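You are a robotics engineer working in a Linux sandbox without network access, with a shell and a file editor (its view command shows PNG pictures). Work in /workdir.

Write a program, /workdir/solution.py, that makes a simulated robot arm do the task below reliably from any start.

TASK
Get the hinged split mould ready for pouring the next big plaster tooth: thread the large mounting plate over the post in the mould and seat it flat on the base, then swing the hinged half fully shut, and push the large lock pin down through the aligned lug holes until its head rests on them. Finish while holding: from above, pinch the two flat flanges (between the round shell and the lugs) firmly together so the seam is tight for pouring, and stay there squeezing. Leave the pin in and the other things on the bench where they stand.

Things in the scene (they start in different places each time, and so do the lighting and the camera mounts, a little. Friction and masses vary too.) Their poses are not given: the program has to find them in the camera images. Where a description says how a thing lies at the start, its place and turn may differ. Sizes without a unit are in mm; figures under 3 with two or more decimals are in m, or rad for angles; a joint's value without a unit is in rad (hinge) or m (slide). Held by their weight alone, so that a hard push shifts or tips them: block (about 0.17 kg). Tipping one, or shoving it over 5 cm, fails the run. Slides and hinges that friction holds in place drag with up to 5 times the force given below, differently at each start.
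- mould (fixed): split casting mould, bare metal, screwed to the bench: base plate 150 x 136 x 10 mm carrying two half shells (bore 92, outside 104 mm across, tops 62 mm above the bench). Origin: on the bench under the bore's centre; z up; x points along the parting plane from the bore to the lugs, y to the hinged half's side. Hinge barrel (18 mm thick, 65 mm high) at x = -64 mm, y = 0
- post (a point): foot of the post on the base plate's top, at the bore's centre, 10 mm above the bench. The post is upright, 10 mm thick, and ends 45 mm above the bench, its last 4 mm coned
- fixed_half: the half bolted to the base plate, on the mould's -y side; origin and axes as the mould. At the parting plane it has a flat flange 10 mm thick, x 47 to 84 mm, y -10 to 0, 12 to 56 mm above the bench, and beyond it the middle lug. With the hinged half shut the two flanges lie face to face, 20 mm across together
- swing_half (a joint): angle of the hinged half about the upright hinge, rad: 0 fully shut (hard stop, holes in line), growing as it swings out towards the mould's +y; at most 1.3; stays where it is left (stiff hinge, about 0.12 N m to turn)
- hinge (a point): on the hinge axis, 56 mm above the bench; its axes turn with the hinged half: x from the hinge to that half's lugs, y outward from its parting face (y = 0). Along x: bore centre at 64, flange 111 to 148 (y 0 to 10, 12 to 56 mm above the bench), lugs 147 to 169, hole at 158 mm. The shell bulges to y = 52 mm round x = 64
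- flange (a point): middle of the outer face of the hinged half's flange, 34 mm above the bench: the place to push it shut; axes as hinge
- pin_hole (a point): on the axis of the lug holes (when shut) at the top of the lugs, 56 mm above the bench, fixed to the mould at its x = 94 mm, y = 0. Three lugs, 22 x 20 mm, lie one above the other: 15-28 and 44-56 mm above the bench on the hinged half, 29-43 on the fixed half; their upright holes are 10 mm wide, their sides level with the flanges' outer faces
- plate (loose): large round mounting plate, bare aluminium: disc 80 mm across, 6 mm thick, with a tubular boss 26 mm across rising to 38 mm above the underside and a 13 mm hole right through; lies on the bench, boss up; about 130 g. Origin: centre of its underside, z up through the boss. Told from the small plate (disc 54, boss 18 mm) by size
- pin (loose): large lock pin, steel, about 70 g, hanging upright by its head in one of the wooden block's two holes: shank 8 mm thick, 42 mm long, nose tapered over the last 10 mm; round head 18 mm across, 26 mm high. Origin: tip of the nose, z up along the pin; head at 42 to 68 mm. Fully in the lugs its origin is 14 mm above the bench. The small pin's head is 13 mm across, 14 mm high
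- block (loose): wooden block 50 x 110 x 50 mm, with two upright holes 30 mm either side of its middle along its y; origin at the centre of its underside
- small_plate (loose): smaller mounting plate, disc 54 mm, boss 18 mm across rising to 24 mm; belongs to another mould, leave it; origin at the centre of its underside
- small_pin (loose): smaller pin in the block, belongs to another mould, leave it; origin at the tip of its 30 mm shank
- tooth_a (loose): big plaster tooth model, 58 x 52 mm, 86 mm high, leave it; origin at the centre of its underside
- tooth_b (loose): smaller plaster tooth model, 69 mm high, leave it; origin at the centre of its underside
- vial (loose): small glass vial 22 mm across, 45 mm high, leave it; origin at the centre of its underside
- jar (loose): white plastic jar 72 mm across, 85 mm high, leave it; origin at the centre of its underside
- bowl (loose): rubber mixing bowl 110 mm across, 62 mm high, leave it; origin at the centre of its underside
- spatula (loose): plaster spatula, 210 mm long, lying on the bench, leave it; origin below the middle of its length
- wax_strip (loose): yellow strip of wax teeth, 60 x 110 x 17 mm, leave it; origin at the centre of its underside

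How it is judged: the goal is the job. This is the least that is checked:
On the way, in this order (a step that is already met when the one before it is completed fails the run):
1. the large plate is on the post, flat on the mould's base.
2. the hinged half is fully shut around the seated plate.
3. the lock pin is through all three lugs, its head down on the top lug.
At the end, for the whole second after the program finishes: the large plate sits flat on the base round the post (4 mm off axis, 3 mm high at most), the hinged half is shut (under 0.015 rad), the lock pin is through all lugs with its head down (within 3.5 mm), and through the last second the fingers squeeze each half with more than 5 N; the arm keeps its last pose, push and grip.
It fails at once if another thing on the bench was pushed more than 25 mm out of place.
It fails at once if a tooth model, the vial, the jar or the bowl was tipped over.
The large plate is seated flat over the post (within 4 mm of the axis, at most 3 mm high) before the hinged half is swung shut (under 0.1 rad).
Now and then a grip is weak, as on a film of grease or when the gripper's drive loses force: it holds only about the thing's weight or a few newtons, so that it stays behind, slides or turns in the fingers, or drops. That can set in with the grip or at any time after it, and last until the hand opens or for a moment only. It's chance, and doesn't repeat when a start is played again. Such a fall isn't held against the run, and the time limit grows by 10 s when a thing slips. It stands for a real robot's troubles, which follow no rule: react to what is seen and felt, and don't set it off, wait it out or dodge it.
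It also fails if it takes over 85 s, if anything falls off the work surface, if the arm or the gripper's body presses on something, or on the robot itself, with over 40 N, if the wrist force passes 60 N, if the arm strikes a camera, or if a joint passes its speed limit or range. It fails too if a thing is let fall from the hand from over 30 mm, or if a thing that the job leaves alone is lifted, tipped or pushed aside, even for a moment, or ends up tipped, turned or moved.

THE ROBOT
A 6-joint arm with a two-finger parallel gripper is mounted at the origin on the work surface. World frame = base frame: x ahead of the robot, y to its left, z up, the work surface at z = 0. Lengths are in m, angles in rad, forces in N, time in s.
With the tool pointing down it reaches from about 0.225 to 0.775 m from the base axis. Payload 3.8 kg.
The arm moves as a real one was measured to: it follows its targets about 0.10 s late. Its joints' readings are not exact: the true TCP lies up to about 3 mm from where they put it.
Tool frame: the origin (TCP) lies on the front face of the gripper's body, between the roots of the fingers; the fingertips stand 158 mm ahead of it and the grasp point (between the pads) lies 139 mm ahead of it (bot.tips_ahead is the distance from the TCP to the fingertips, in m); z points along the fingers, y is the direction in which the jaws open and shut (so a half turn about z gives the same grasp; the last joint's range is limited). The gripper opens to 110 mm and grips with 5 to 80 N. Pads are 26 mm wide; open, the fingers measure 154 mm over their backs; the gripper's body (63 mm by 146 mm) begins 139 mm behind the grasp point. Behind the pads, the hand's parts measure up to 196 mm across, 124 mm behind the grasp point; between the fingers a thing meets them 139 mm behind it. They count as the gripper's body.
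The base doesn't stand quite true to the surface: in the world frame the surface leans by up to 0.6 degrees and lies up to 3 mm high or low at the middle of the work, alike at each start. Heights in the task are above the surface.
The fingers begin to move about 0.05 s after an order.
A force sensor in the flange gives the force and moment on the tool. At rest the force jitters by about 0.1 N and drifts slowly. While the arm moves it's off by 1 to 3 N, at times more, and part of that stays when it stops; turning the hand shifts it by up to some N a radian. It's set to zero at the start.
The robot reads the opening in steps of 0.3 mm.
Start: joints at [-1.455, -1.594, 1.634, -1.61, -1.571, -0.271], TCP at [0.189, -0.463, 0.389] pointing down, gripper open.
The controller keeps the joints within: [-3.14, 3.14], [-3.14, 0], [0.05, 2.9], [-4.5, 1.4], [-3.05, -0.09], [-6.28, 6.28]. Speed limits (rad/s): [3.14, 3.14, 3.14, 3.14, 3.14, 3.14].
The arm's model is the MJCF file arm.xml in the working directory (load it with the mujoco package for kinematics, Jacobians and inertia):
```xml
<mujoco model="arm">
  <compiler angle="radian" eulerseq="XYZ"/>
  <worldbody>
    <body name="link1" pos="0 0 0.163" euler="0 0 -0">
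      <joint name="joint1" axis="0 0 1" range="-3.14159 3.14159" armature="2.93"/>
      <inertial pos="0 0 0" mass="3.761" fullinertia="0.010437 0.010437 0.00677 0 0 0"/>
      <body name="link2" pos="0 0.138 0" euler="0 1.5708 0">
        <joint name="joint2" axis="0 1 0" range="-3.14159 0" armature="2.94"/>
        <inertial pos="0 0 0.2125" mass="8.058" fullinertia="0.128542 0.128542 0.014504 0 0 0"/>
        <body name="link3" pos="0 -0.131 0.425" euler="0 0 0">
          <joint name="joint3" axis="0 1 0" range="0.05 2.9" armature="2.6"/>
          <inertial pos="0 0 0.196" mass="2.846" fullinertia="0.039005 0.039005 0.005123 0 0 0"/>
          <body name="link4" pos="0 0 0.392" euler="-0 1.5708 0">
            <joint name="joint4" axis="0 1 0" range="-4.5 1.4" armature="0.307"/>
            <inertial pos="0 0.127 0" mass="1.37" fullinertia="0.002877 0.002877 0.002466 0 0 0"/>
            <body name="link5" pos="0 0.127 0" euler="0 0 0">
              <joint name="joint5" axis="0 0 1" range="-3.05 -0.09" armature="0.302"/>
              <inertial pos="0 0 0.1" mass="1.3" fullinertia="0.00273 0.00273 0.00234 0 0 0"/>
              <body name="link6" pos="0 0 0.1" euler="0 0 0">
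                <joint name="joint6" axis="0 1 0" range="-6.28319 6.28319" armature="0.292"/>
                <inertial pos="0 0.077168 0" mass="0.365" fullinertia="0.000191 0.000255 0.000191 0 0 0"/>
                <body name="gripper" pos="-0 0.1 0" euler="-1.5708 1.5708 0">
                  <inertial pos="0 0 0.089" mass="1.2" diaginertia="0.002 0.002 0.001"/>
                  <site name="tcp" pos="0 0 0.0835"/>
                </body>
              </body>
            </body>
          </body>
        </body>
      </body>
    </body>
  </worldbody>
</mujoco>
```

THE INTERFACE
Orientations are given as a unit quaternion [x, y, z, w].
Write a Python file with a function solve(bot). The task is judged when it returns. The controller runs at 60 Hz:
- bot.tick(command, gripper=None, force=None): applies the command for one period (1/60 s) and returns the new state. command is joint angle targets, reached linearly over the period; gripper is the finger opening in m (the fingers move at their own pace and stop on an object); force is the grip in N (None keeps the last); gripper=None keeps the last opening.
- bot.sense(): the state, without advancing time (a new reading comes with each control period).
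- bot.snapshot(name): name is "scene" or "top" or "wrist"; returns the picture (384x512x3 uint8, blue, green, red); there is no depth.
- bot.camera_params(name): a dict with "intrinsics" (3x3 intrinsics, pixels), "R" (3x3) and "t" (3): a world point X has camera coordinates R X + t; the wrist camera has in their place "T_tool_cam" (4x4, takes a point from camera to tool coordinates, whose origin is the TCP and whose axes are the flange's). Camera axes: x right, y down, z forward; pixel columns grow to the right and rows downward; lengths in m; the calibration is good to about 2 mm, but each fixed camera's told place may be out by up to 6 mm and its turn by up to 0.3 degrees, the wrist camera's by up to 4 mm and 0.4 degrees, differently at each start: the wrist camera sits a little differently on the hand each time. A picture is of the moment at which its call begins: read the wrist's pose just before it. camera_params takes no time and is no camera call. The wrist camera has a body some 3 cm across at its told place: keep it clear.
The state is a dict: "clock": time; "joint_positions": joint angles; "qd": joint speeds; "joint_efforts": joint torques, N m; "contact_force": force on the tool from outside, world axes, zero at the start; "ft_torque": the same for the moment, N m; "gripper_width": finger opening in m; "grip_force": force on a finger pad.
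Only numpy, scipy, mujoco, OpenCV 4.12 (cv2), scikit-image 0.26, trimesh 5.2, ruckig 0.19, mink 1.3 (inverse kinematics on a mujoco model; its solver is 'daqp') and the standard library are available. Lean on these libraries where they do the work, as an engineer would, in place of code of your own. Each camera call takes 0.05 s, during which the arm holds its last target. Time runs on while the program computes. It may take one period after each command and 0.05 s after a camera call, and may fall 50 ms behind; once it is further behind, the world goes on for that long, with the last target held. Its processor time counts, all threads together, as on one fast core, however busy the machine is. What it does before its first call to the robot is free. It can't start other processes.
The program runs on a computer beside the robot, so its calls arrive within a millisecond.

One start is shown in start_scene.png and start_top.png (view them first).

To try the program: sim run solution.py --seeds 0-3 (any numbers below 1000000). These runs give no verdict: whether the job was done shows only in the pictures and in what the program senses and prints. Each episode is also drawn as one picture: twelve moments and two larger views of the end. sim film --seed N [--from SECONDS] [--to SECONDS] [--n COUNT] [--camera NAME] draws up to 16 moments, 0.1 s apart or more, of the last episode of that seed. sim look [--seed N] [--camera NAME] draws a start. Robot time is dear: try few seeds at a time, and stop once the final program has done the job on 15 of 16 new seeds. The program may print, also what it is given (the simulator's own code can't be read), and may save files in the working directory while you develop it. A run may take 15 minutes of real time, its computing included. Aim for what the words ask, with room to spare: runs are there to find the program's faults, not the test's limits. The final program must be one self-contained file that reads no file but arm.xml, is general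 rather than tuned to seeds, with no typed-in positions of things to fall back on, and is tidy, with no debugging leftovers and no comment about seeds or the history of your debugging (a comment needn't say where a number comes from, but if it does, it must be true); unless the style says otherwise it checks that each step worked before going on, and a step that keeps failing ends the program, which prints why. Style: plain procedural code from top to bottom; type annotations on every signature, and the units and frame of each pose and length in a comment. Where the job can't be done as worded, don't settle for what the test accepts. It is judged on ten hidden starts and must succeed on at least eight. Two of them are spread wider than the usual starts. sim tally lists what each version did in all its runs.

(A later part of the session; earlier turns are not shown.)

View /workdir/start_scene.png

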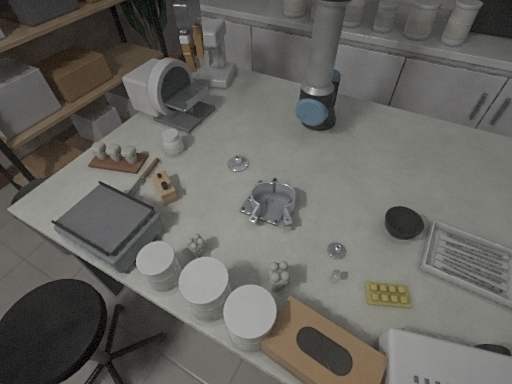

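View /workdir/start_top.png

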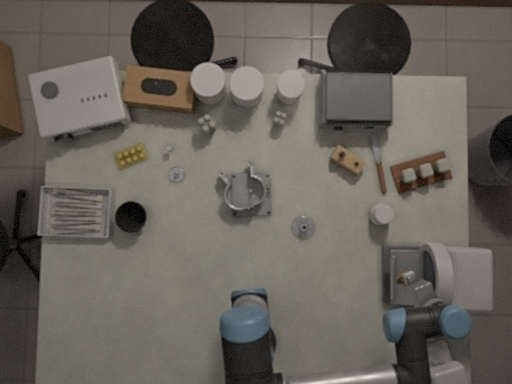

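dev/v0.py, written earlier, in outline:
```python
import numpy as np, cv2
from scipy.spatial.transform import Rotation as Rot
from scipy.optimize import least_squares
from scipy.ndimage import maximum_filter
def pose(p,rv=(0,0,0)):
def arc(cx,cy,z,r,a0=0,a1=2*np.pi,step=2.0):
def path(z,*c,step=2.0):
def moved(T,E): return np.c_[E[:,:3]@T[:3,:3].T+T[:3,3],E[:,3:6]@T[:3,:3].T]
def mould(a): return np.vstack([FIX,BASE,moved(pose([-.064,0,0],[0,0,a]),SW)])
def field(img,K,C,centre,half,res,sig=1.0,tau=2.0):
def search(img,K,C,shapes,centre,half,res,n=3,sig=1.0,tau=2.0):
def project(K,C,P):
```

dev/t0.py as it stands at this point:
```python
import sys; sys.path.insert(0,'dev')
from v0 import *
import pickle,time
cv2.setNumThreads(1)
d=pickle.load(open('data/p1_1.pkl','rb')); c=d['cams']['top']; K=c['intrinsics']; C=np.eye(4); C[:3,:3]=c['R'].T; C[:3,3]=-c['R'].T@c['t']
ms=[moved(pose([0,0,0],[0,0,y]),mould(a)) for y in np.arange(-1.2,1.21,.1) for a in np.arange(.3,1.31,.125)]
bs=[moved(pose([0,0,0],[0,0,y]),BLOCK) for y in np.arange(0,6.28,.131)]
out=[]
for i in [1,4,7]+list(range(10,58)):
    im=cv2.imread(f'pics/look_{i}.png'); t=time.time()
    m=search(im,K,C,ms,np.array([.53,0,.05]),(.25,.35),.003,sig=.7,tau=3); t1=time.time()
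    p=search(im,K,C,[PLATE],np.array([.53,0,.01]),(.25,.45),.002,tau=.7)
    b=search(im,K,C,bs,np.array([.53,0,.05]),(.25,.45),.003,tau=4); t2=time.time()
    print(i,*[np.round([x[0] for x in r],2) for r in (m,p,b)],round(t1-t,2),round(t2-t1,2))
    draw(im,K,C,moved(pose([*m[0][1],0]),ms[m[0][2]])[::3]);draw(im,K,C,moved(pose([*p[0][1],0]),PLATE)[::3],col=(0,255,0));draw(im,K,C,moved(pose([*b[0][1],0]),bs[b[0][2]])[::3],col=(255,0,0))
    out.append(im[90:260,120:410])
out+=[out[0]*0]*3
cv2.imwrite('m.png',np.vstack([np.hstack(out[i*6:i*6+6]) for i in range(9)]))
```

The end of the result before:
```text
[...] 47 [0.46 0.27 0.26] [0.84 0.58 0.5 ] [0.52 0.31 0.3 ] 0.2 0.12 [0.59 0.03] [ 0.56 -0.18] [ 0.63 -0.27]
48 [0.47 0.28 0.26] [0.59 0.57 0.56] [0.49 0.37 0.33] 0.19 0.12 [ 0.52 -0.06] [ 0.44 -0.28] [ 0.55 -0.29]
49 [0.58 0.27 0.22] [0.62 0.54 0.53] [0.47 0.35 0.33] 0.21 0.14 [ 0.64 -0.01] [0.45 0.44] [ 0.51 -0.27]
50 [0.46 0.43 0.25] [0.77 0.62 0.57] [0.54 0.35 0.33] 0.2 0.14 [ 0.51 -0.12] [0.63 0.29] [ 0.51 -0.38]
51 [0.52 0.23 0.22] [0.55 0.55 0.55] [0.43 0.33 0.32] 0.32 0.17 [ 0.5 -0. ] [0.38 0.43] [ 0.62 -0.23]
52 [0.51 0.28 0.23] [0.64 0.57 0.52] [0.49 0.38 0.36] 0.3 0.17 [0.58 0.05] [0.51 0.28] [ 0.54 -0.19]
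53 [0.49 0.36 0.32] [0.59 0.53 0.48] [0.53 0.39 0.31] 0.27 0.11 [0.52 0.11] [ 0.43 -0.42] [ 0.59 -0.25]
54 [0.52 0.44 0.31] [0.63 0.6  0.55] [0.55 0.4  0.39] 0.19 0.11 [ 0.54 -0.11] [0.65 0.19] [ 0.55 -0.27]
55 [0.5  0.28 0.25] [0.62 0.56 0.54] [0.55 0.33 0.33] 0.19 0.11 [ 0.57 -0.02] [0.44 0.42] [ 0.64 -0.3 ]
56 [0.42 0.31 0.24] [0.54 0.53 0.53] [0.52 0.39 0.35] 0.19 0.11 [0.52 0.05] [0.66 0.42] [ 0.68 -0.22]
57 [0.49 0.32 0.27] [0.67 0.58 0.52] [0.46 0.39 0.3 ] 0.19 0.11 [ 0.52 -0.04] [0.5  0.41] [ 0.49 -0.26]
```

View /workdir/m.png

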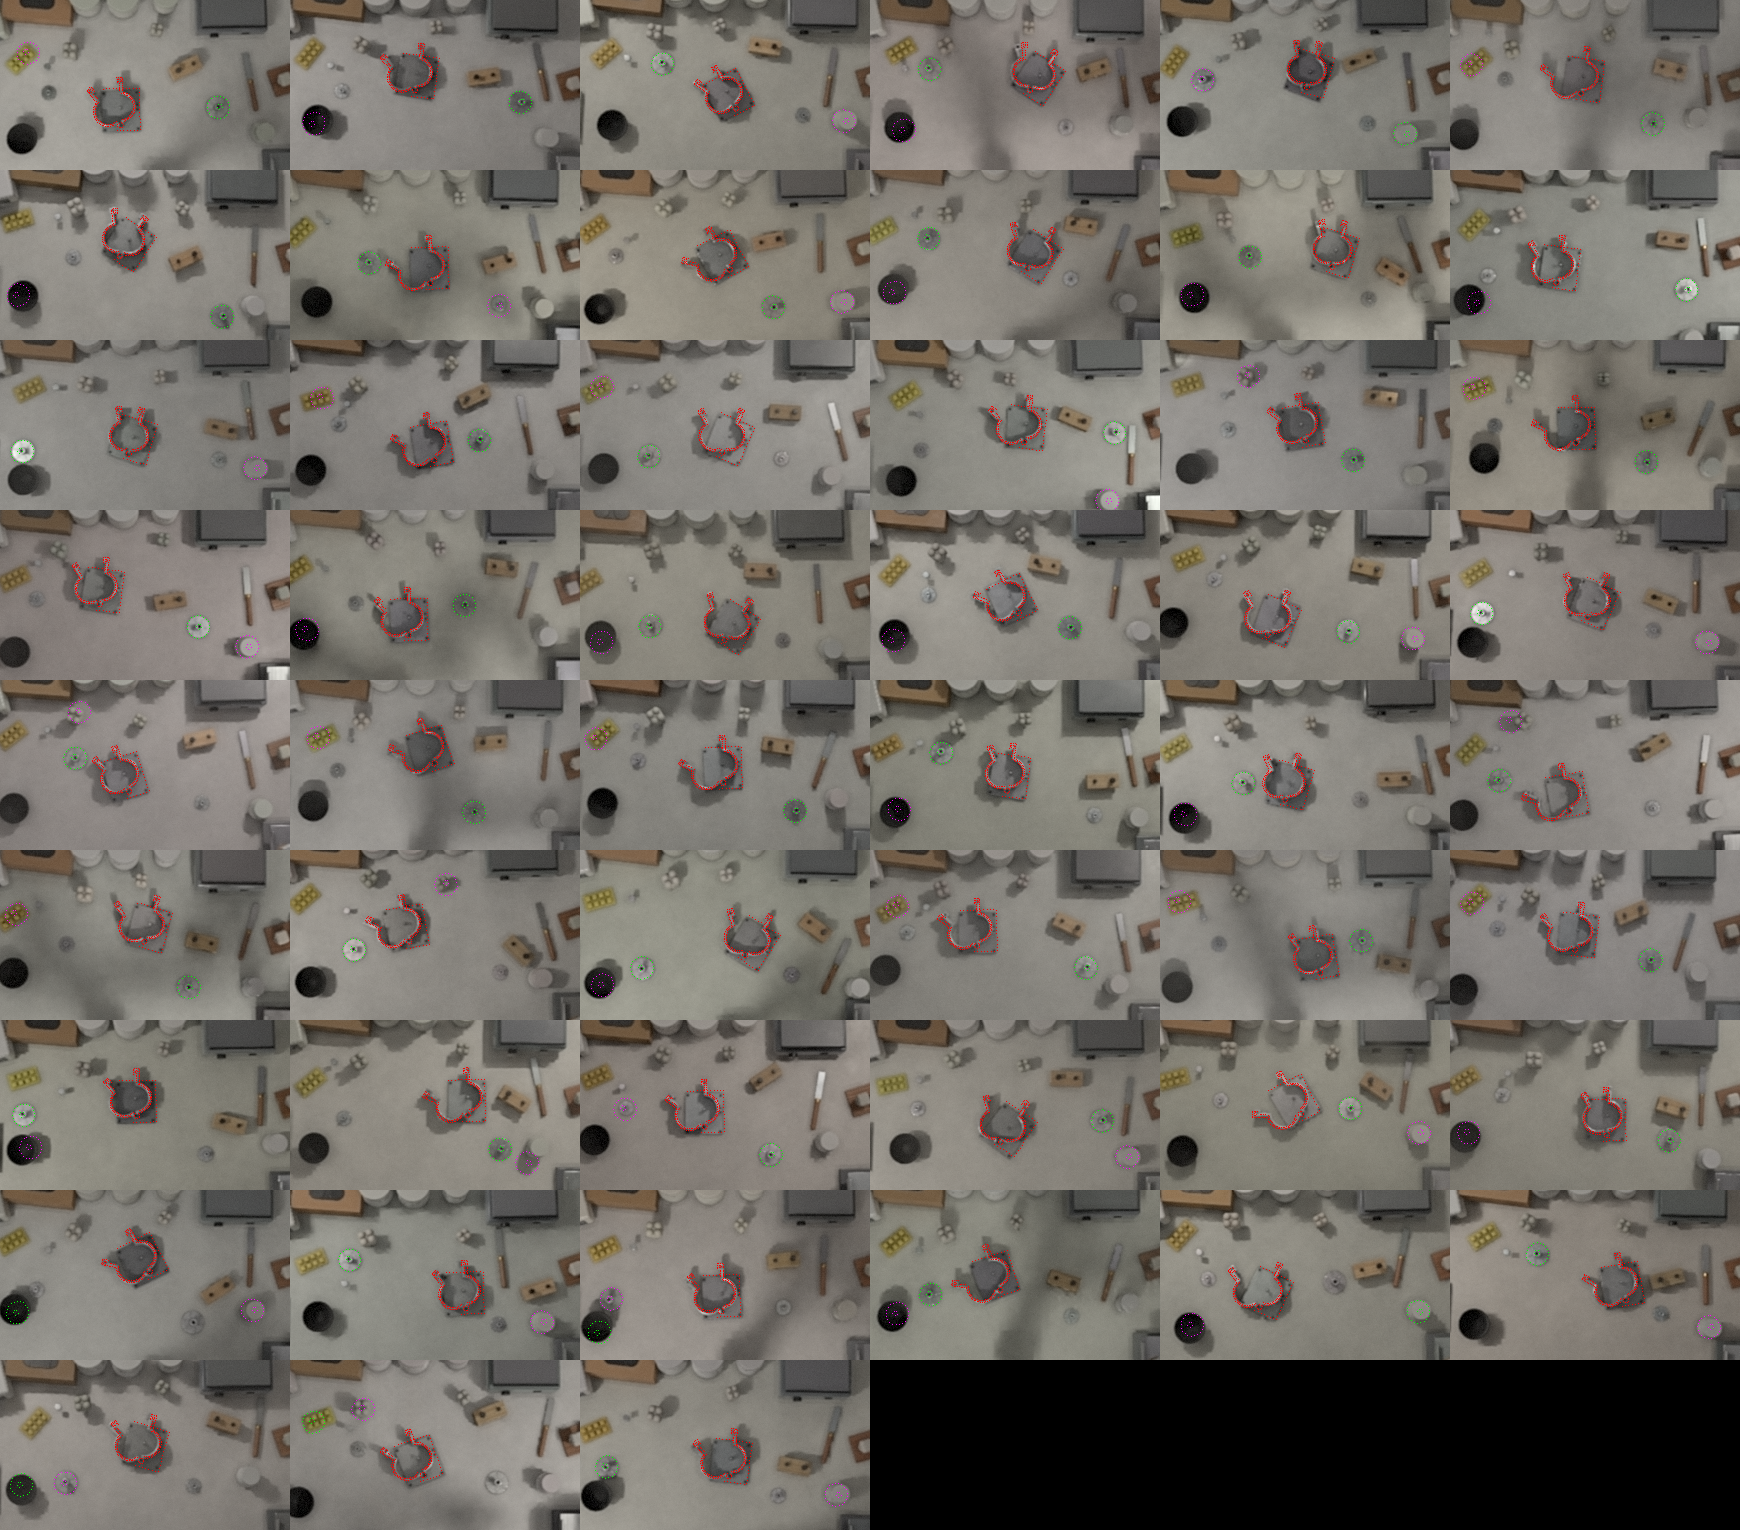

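```bash
cd /workdir; cat >> dev/v0.py <<'E'
def prep(img): return cv2.GaussianBlur(np.log(img.astype(np.float32)+20)*100,None,0.7)
def edges(f,K,C,E,reach,mask=None):
    u=project(K,C,E[:,:3]); t=project(K,C,E[:,:3]+1e-3*E[:,3:6])-u; t/=np.linalg.norm(t,axis=1,keepdims=True); n=np.c_[-t[:,1],t[:,0]]
    s=np.arange(-reach-1,reach+1.01,.5); G=(u[:,None]+s[None,:,None]*n[:,None]).astype(np.float32)
    pr=sum(cv2.remap(f,G+np.float32(k*t[:,None]),None,cv2.INTER_CUBIC,borderMode=cv2.BORDER_REPLICATE) for k in (-1,0,1))/3
    g=np.sqrt(((pr[:,2:]-pr[:,:-2])**2).mean(2)); s=s[1:-1]
    pk=(g[:,1:-1]>=g[:,2:])&(g[:,1:-1]>g[:,:-2]); sc=pk*g[:,1:-1]/(g[:,1:-1]+6)*np.exp(-.5*(s[1:-1]/reach*1.3)**2)
    j=sc.argmax(1)+1;i=np.arange(len(u)); a,b,c=g[i,j-1],g[i,j],g[i,j+1]; d=s[j]+.25*(a-c)/np.minimum(a-2*b+c,-1e-6)
    w=(sc.max(1)>0)*b**2/(b**2+9)*((u>4).all(1)&(u<[508,380]).all(1))
    if mask is not None: w*=mask(u)
    return u+np.clip(d,-reach,reach)[:,None]*n,n,w
def fmask(u): return (u[:,1]<345)&(u[:,1]<195+np.where(np.abs(u[:,0]-267)<80,999,0)+0*u[:,0])
def refine(views,K,HE,model,x0,sx,cam0,scam,reaches=(5,3,2,1.5,1.5),mask=None):
    x=np.r_[x0,cam0]; p0=x.copy(); sg=np.r_[sx,scam]; n=len(x0)
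    for r in reaches:
        E=model(x[:n]); obs=[edges(f,K,T@HE@pose(x[n:n+3],x[n+3:]),E,r,mask) for T,f in views]
        def res(x):
            P=model(x[:n])[:,:3]; H=HE@pose(x[n:n+3],x[n+3:])
            return np.concatenate([((project(K,T@H,P)-m)*nn).sum(1) for (T,f),(m,nn,w) in zip(views,obs)])
        w=np.concatenate([o[2] for o in obs])
        for it in range(2):
            e=res(x); J=np.stack([(res(x+1e-4*sg[k]*np.eye(len(x))[k])-e)/1e-4 for k in range(len(x))],1)
            W=w/(1+(e/(.35*r))**2)/2**2
            x=x+sg*np.linalg.solve(J.T@(J*W[:,None])+np.eye(len(x)),-J.T@(W*e)-(x-p0)/sg)
    e=res(x)
    return x[:n],x[n:],(w*(np.abs(e)<.8)).mean(),e,w
E
cat > dev/t2.py <<'E'
import sys; sys.path.insert(0,'dev')
from v0 import *
import pickle,time
np.set_printoptions(precision=2,suppress=True,linewidth=150)
d=pickle.load(open('data/p1_1.pkl','rb')); K=d['cams']['wrist']['intrinsics']; HE=d['cams']['wrist']['T_tool_cam']
S=[s for s in d['shots'] if s[0]=='m']
Y=[(y,a) for y in np.arange(-.2,.21,.03) for a in np.arange(.5,1.0,.04)]
ms=[moved(pose([0,0,0],[0,0,y]),mould(a)) for y,a in Y]
r=search(S[0][3],K,S[0][1]@HE,ms,np.array([.49,.07,.05]),(.03,.03),.0015,tau=3); print(r,Y[r[0][2]])
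x0=np.r_[r[0][1],0,0,0,Y[r[0][2]]]
model=lambda x: moved(pose(x[:3],x[3:6]),mould(x[6]))
V=[(s[1],prep(s[3])) for s in S]
sx=[.01,.01,.004,.006,.006,.1,.1]
for idx in ([0,1,2,3],[0,2],[0,3],[2,3],[0,2,3]):
    t=time.time(); x,c,q,e,w=refine([V[i] for i in idx],K,HE,model,x0,sx,np.zeros(6),[.002]*3+[.004]*3,reaches=(8,5,3,2,1.5,1.5),mask=fmask)
    H=HE@pose(c[:3],c[3:]); 
    print(idx,x*1000,c*1000,round(q,2),np.median(abs(e[w>.3])).round(2),round(time.time()-t,2), (H@np.linalg.inv(HE)@[0,0,.17,1])[:3]*1000)
    if len(idx)==4: X,Cc=x,c
for i in range(4):
    x,c,q,e,w=refine([V[i]],K,HE,model,X,sx,Cc,[1e-6]*6,mask=fmask); print(i,x*1000,round(q,2))
H=HE@pose(Cc[:3],Cc[3:]); out=[]
for s in S:
    im=cv2.resize(s[3],None,fx=3,fy=3,interpolation=cv2.INTER_CUBIC); draw(im,K,s[1]@H,model(X)[::2],3); u=project(K,s[1]@H,X[None,:3])[0]
    out.append(cv2.getRectSubPix(im,(900,840),(u[0]*3,u[1]*3)))
cv2.imwrite('m.png',np.vstack([np.hstack(out[:2]),np.hstack(out[2:])]))
# rectified at base height in mould frame
out=[]
for s in S:
    W=np.linalg.inv(s[1]@H)@pose(X[:3],X[3:6]); res=.00025; Hh=K@np.c_[W[:3,0]*res,W[:3,1]*res,W[:3,:3]@[-.1,-.1,.011]+W[:3,3]]
    out.append(cv2.warpPerspective(s[3],Hh,(800,800),flags=cv2.INTER_CUBIC|cv2.WARP_INVERSE_MAP))
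cv2.imwrite('m2.png',np.vstack([np.hstack(out[:2]),np.hstack(out[2:])]))
E
python dev/t2.py
```

View /workdir/m.png

View /workdir/m2.png

```text
[(np.float32(0.543254), array([0.5 , 0.06]), np.int64(96))] (np.float64(0.009999999999999981), np.float64(0.7000000000000002))
[0, 1, 2, 3] [495.51  60.01   1.36   2.05   2.59  22.04 688.52] [0.29 0.56 0.46 1.39 0.54 0.65] 0.29 0.6 0.12 [  0.32  -0.41 170.42]
[0, 2] [495.2   59.76   0.47  -0.34  -1.22  14.46 691.78] [0.57 0.05 0.13 0.04 1.04 0.07] 0.35 0.61 0.05 [  0.06  -0.82 170.11]
[0, 3] [495.48  60.87   1.83   1.19   1.67  26.01 685.25] [-0.39  0.23  0.51  0.44  0.19  0.18] 0.33 0.55 0.04 [  0.22   0.35 170.49]
[2, 3] [496.67  59.87  -0.12  -1.44   1.7   14.17 698.35] [ 0.44  0.04 -0.02 -0.36  0.26 -0.06] 0.24 0.69 0.04 [  0.12  -0.51 169.94]
[0, 2, 3] [495.69  59.86   0.17   1.25   2.72  16.06 696.93] [0.1  0.15 0.07 0.63 1.05 0.2 ] 0.27 0.72 0.06 [  0.02  -0.35 170.07]
0 [495.37  60.17   2.07   2.41   3.88  26.5  684.41] 0.46
1 [496.41  60.08   2.78  -0.18   2.48  30.66 680.53] 0.33
2 [495.39  59.92  -0.3    2.51   1.6   15.85 699.87] 0.32
3 [495.42  61.67   3.96   2.06   3.45  40.23 670.43] 0.23
```

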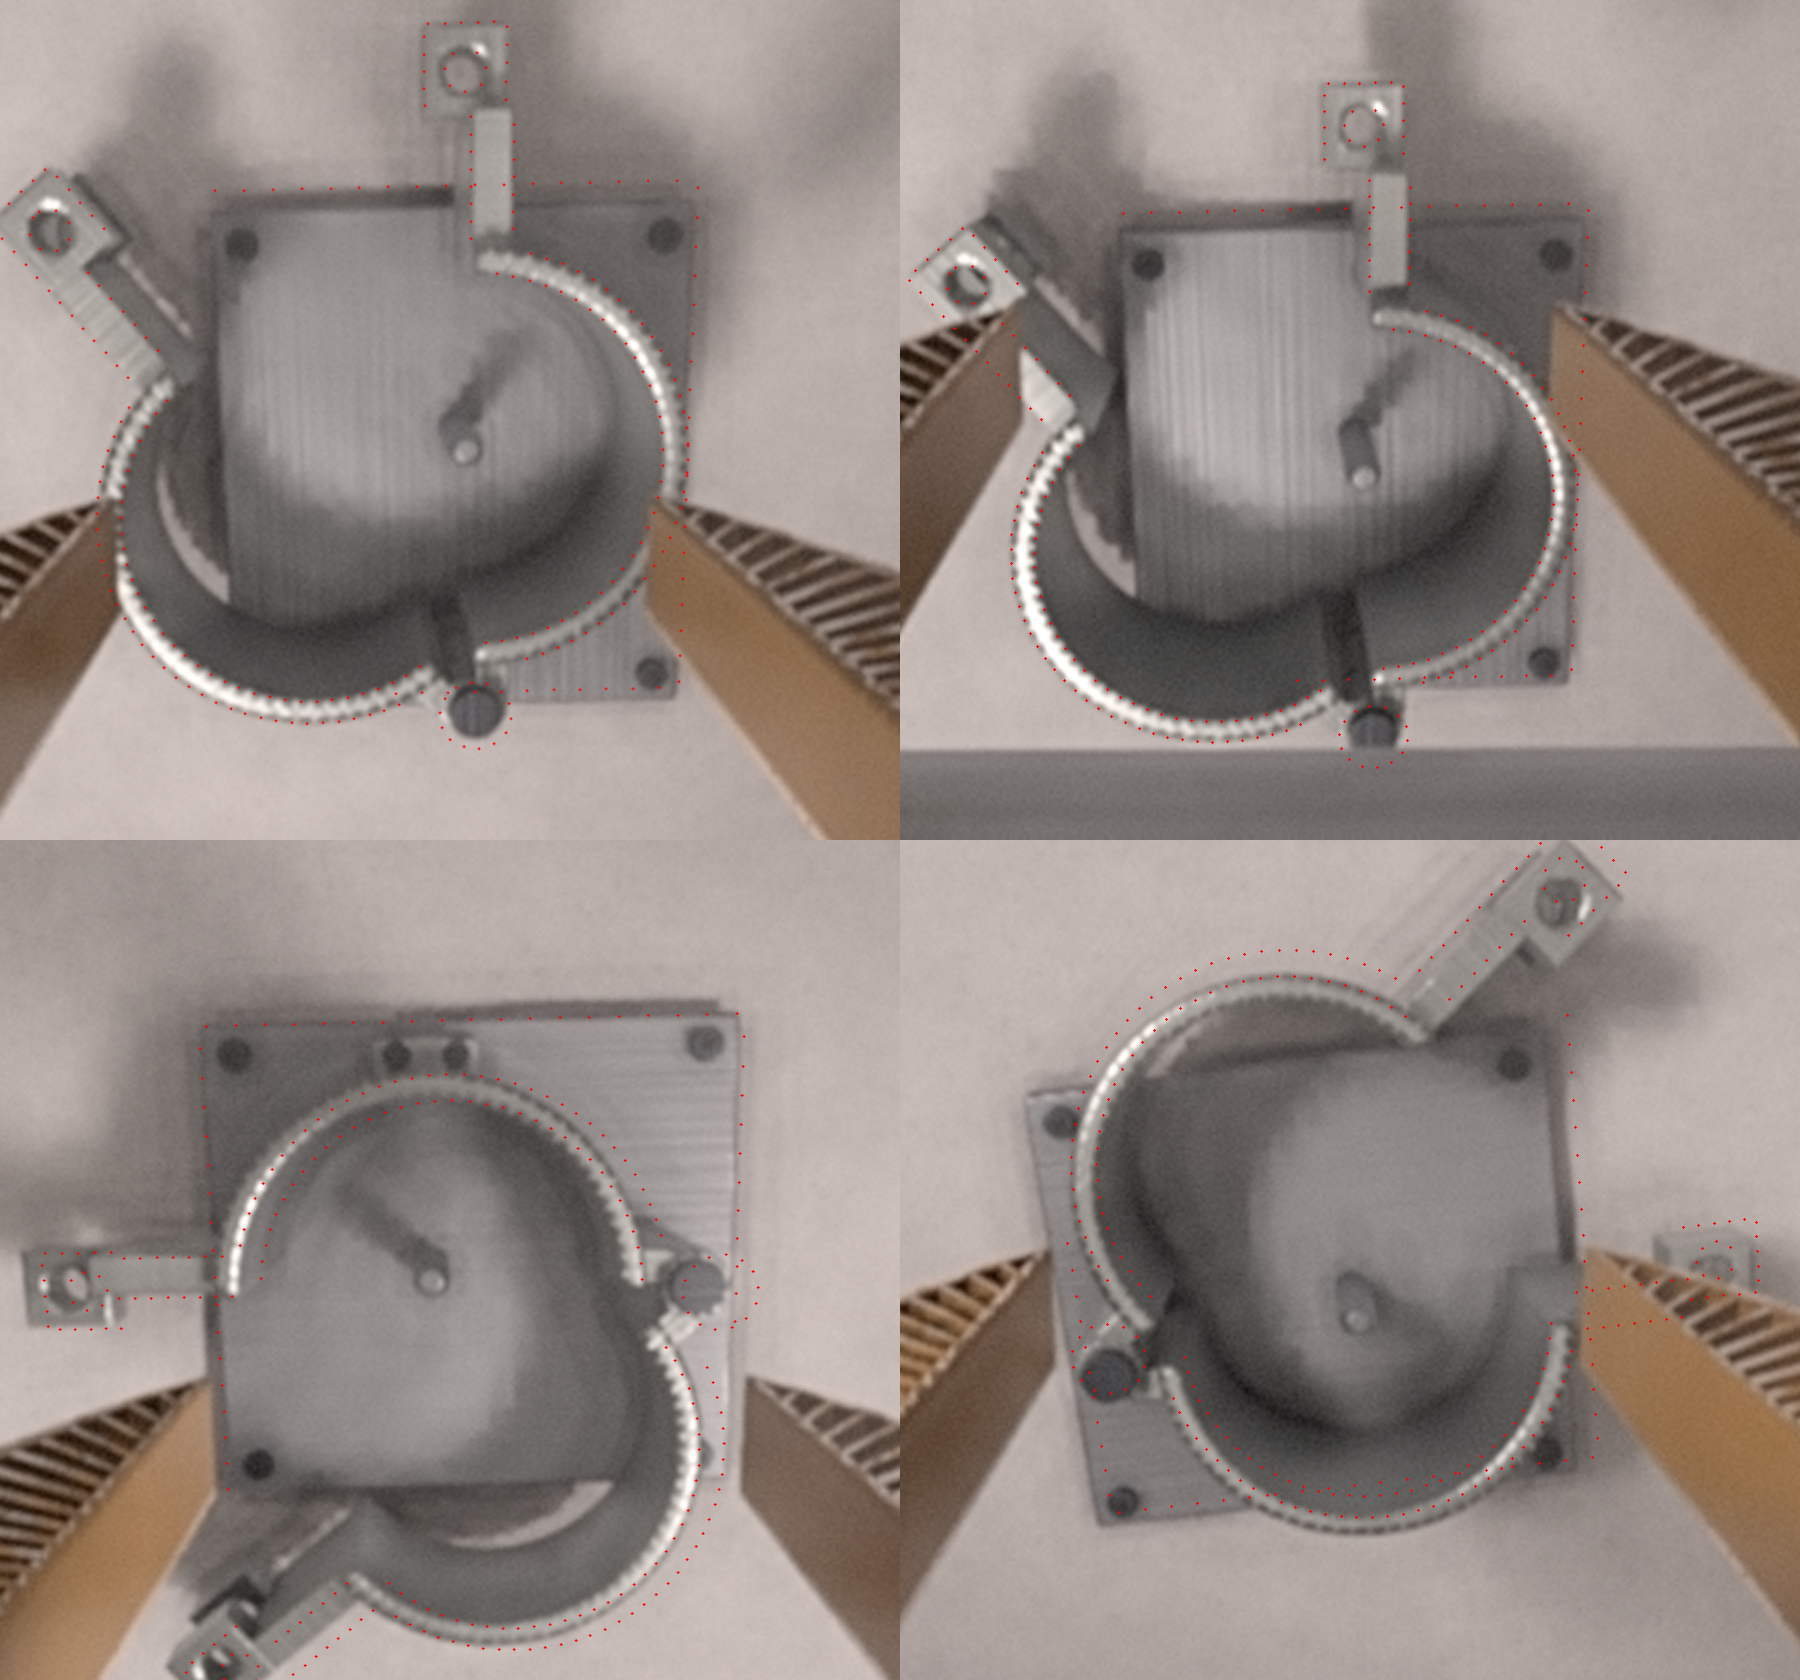

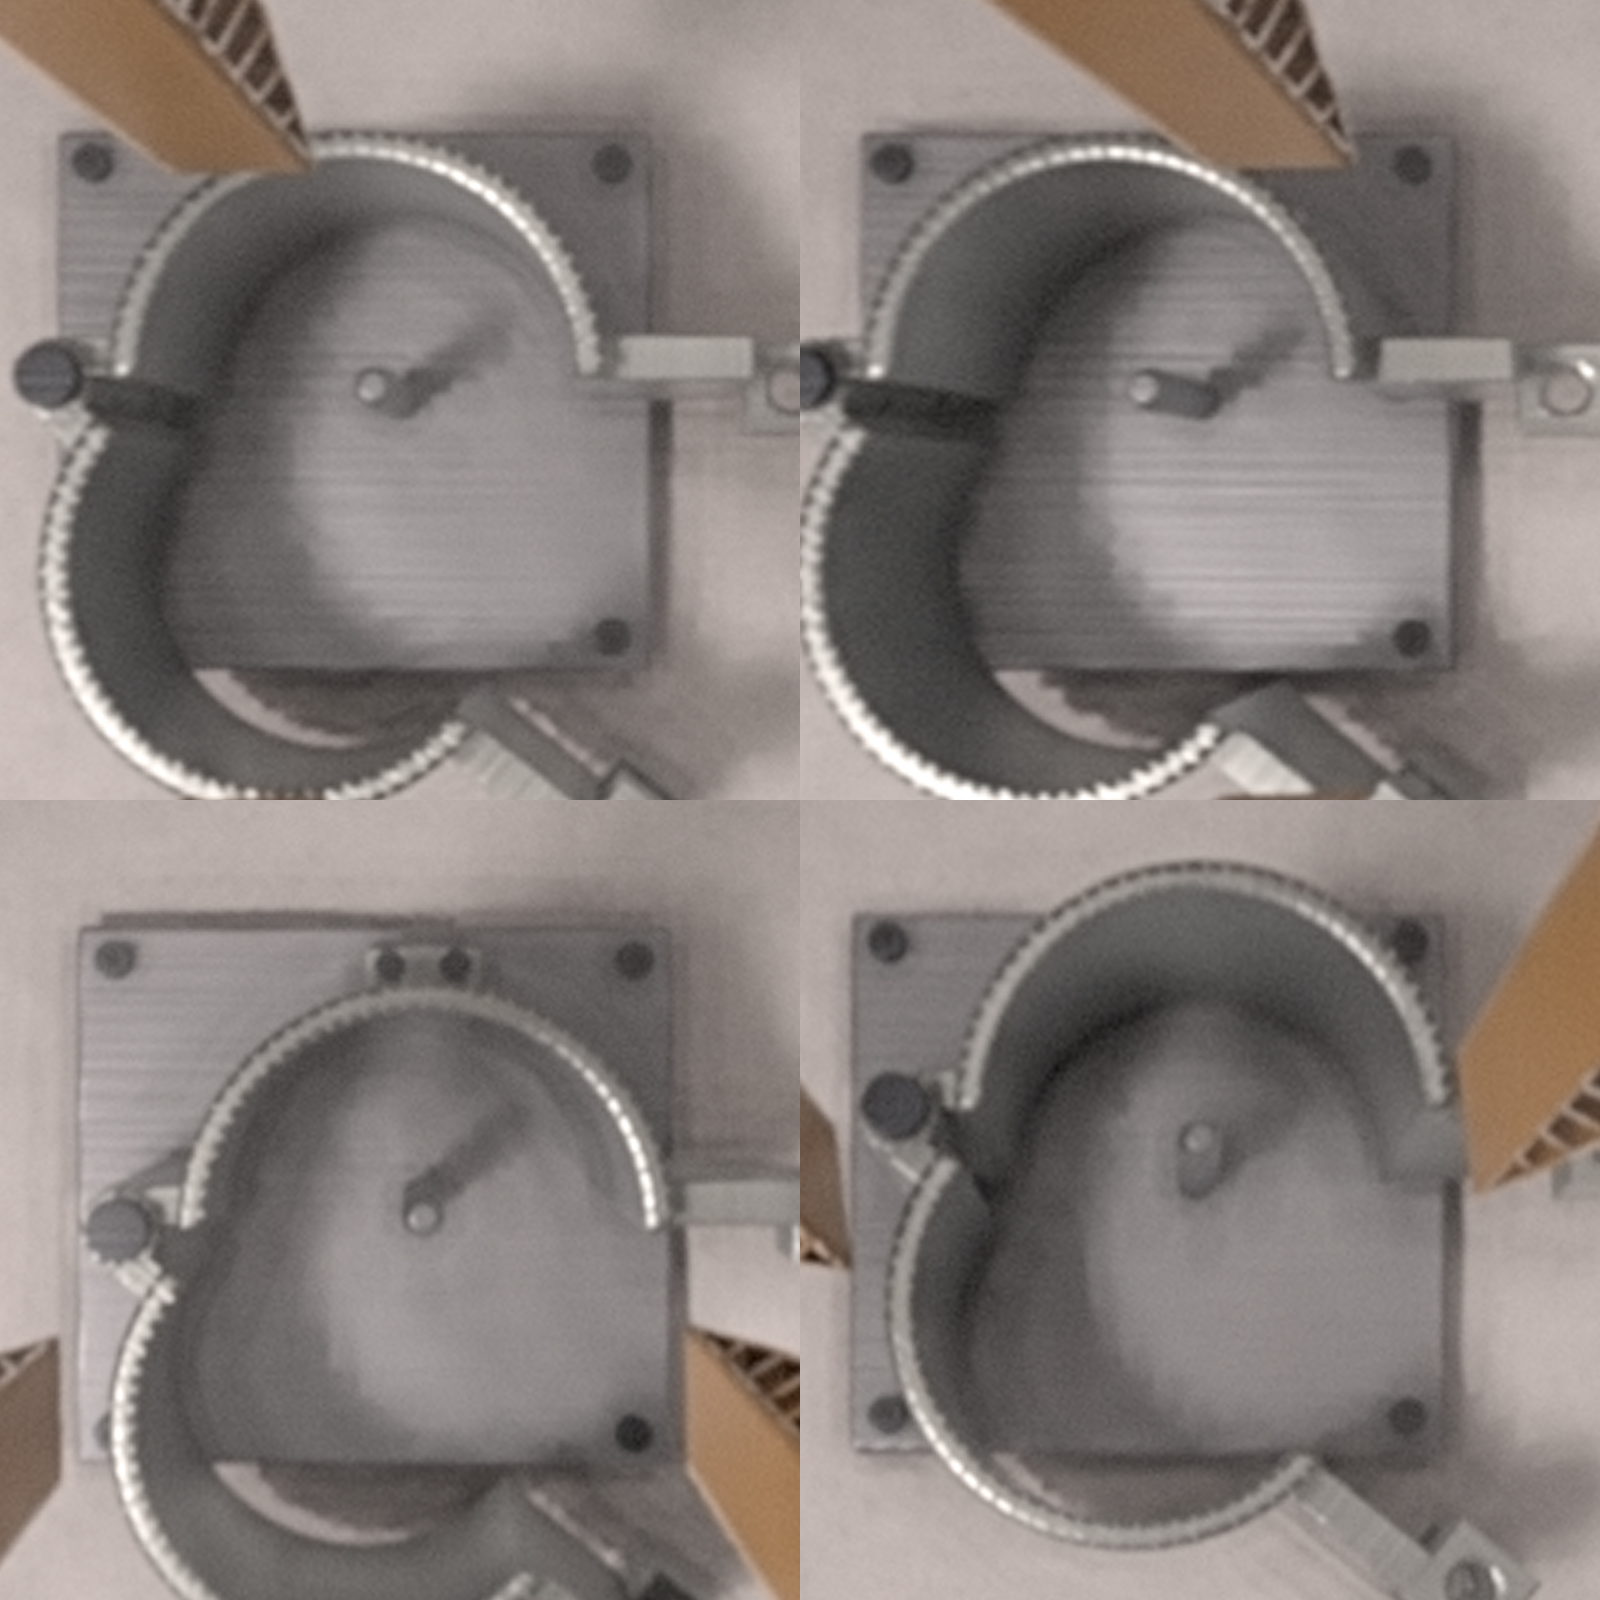

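```bash
cd /workdir; cat > dev/t3.py <<'E'
import sys; sys.path.insert(0,'dev')
from v0 import *
import pickle,time
np.set_printoptions(precision=2,suppress=True,linewidth=150)
d=pickle.load(open('data/p1_1.pkl','rb')); K=d['cams']['wrist']['intrinsics']; HE=d['cams']['wrist']['T_tool_cam']
S=[s for s in d['shots'] if s[0]=='m']
X=np.array([495.51,60.01,1.36,2.05,2.59,22.04,688.52])/1000; Cc=np.array([0.29,0.56,0.46,1.39,0.54,0.65])/1000
H=HE@pose(Cc[:3],Cc[3:])
pts={0:dict(post=(467,451),cap=(475,711),s1=(241,245),s2=(665,236),s3=(651,673),hf=(464,70),hs=(52,231)),
1:dict(post=(1364,477),s1=(1148,264),s2=(1556,255),s3=(1544,661),hf=(1362,124),hs=(965,284)),
2:dict(post=(432,1280),cap=(696,1286),s1=(259,1465),s2=(234,1055),s3=(704,1043),hf=(68,1288)),
3:dict(post=(1356,1318),cap=(1107,1374),s1=(1514,1065),s2=(1546,1452),s3=(1123,1501),s4=(1059,1122),hs=(1559,901))}
obs=[]
for i,s in enumerate(S):
    u=project(K,s[1]@H,X[None,:3])[0]
    for k,p in pts[i].items():
        q=np.array(p)-[900*(i%2),840*(i//2)]-[449.5,419.5]+u*3; obs.append((i,k,(q+.5)/3-.5))
def res(x,k1=False):
    T=pose(x[:3],x[3:6]); Hh=HE@pose(x[7:10],x[10:13]); g=x[13:]
    P=dict(post=(0,0,.045),cap=(-.064,0,g[0]),s1=(g[1],g[3],g[4]),s2=(g[1],-g[3],g[4]),s3=(g[2],-g[3],g[4]),s4=(g[2],g[3],g[4]),hf=(.094,0,.043),hs=(-.064+.158*np.cos(x[6]),.158*np.sin(x[6]),.056))
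    e=[]
    for i,k,u in obs:
        v=project(K,S[i][1]@Hh,(T[:3,:3]@P[k]+T[:3,3])[None])[0]; c=K[:2,2]; r2=((v-c)**2).sum()/K[0,0]**2; v=c+(v-c)*(1+g[5]*r2+g[6]); e+=list((v-u)/.3)
    return np.r_[e,x[3:5]/.007,x[7:10]/.003,x[10:13]/.005,g[5]/(.1 if k1 else 1e-6),g[6]/(.01 if k1 else 1e-6)]
for k1 in (False,True):
    r=least_squares(res,np.r_[X,Cc,.065,.053,-.077,.059,.012,0,0],args=(k1,),x_scale=1e-3); print(r.x[:7]*1000,r.x[7:13]*1000,r.x[13:]*1000,np.std(r.fun[:-10]*.3))
    print(np.sqrt(np.diag(np.linalg.inv(r.jac.T@r.jac)))*1000)
    if not k1: x=r.x
H=HE@pose(x[7:10],x[10:13]); np.save('data/x1.npy',x)
out=[]
for s in S:
    im=cv2.resize(s[3],None,fx=3,fy=3,interpolation=cv2.INTER_CUBIC); draw(im,K,s[1]@H,moved(pose(x[:3],x[3:6]),np.vstack([mould(x[6]),path(10,(63,68),(63,-68),(-87,-68),(-87,68),(63,68),step=4)]))[::2],3); u=project(K,s[1]@H,X[None,:3])[0]
    out.append(cv2.getRectSubPix(im,(900,840),(u[0]*3,u[1]*3)))
cv2.imwrite('m.png',np.vstack([np.hstack(out[:2]),np.hstack(out[2:])]))
# radial rim profiles
T=pose(x[:3],x[3:6])
for s in S:
  g=cv2.cvtColor(s[3],cv2.COLOR_BGR2GRAY).astype(np.float32)
  for a0 in (-2.7,-1.9,-1.1):
    print(np.array([cv2.remap(g,project(K,s[1]@H,moved(T,arc(0,0,62,r,a0,a0+.7,.5))[:,:3])[None].astype(np.float32),None,cv2.INTER_CUBIC).mean() for r in np.arange(43,55.1,.75)]).round().astype(int))
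print(np.arange(43,55.1,.75))
E
python dev/t3.py
```

View /workdir/m.png

```text
[497.72  57.     0.77   0.73  -0.34  27.64 686.75] [ 2.37 -1.   -0.2   2.43  3.75 -2.16] [ 63.64  52.99 -76.46  58.89  12.98  -0.    -0.  ] 0.2677831451126355
[0.2  0.09 3.02 2.32 3.42 2.   1.19 0.62 0.88 2.94 2.34 2.01 1.88 0.52 0.16 0.34 0.13 0.64 0.   0.  ]
[497.7   56.98   1.31   0.2    0.15  27.59 686.65] [ 2.5  -0.86 -0.18  2.56  3.31 -2.05] [ 63.54  52.99 -76.46  58.88  13.01 -12.97  -0.53] 0.26579675048277024
[ 0.2   0.1   3.8   2.41  3.48  2.    1.2   0.64  1.04  2.94  2.38  2.09  1.89  0.54  0.17  0.34  0.14  0.64 16.1   8.66]
[ 91  91  92  92  94 102 121 137 142 135 121 106 103 113 121 124 122]
[109 109 109 108 121 154 179 174 155 143 127 112 110 123 134 141 149]
[123 124 123 124 155 210 230 208 178 166 146 119 102  96  97  98  99]
[ 91  91  91  90  95 110 132 147 148 138 124 108 104 112 123 127 127]
[ 87  87  83  83 112 174 217 209 162 124 110 103 106 122 132 136 139]
[118 118 116 116 131 170 191 174 148 138 122  99  88  89  90  92  92]
[ 75  77  80  85  95 113 135 152 156 145 120 110 128 142 145 145 145]
[ 93  92  89  92 101 113 123 128 131 126 112  99  94  91  90  89  90]
[102 104 105 106 126 169 189 167 135 127 116 100  90  86  86  88  89]
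[ 87  87  88  88  92 107 132 152 159 152 132 109 106 122 135 139 139]
[ 98  98  97  96 100 111 125 137 142 138 123 105 107 134 161 171 170]
[ 87  88  86  86 112 159 186 176 151 135 123 107  95  91  90  91  93]
[43.   43.75 44.5  45.25 46.   46.75 47.5  48.25 49.   49.75 50.5  51.25 52.   52.75 53.5  54.25 55.  ]
```

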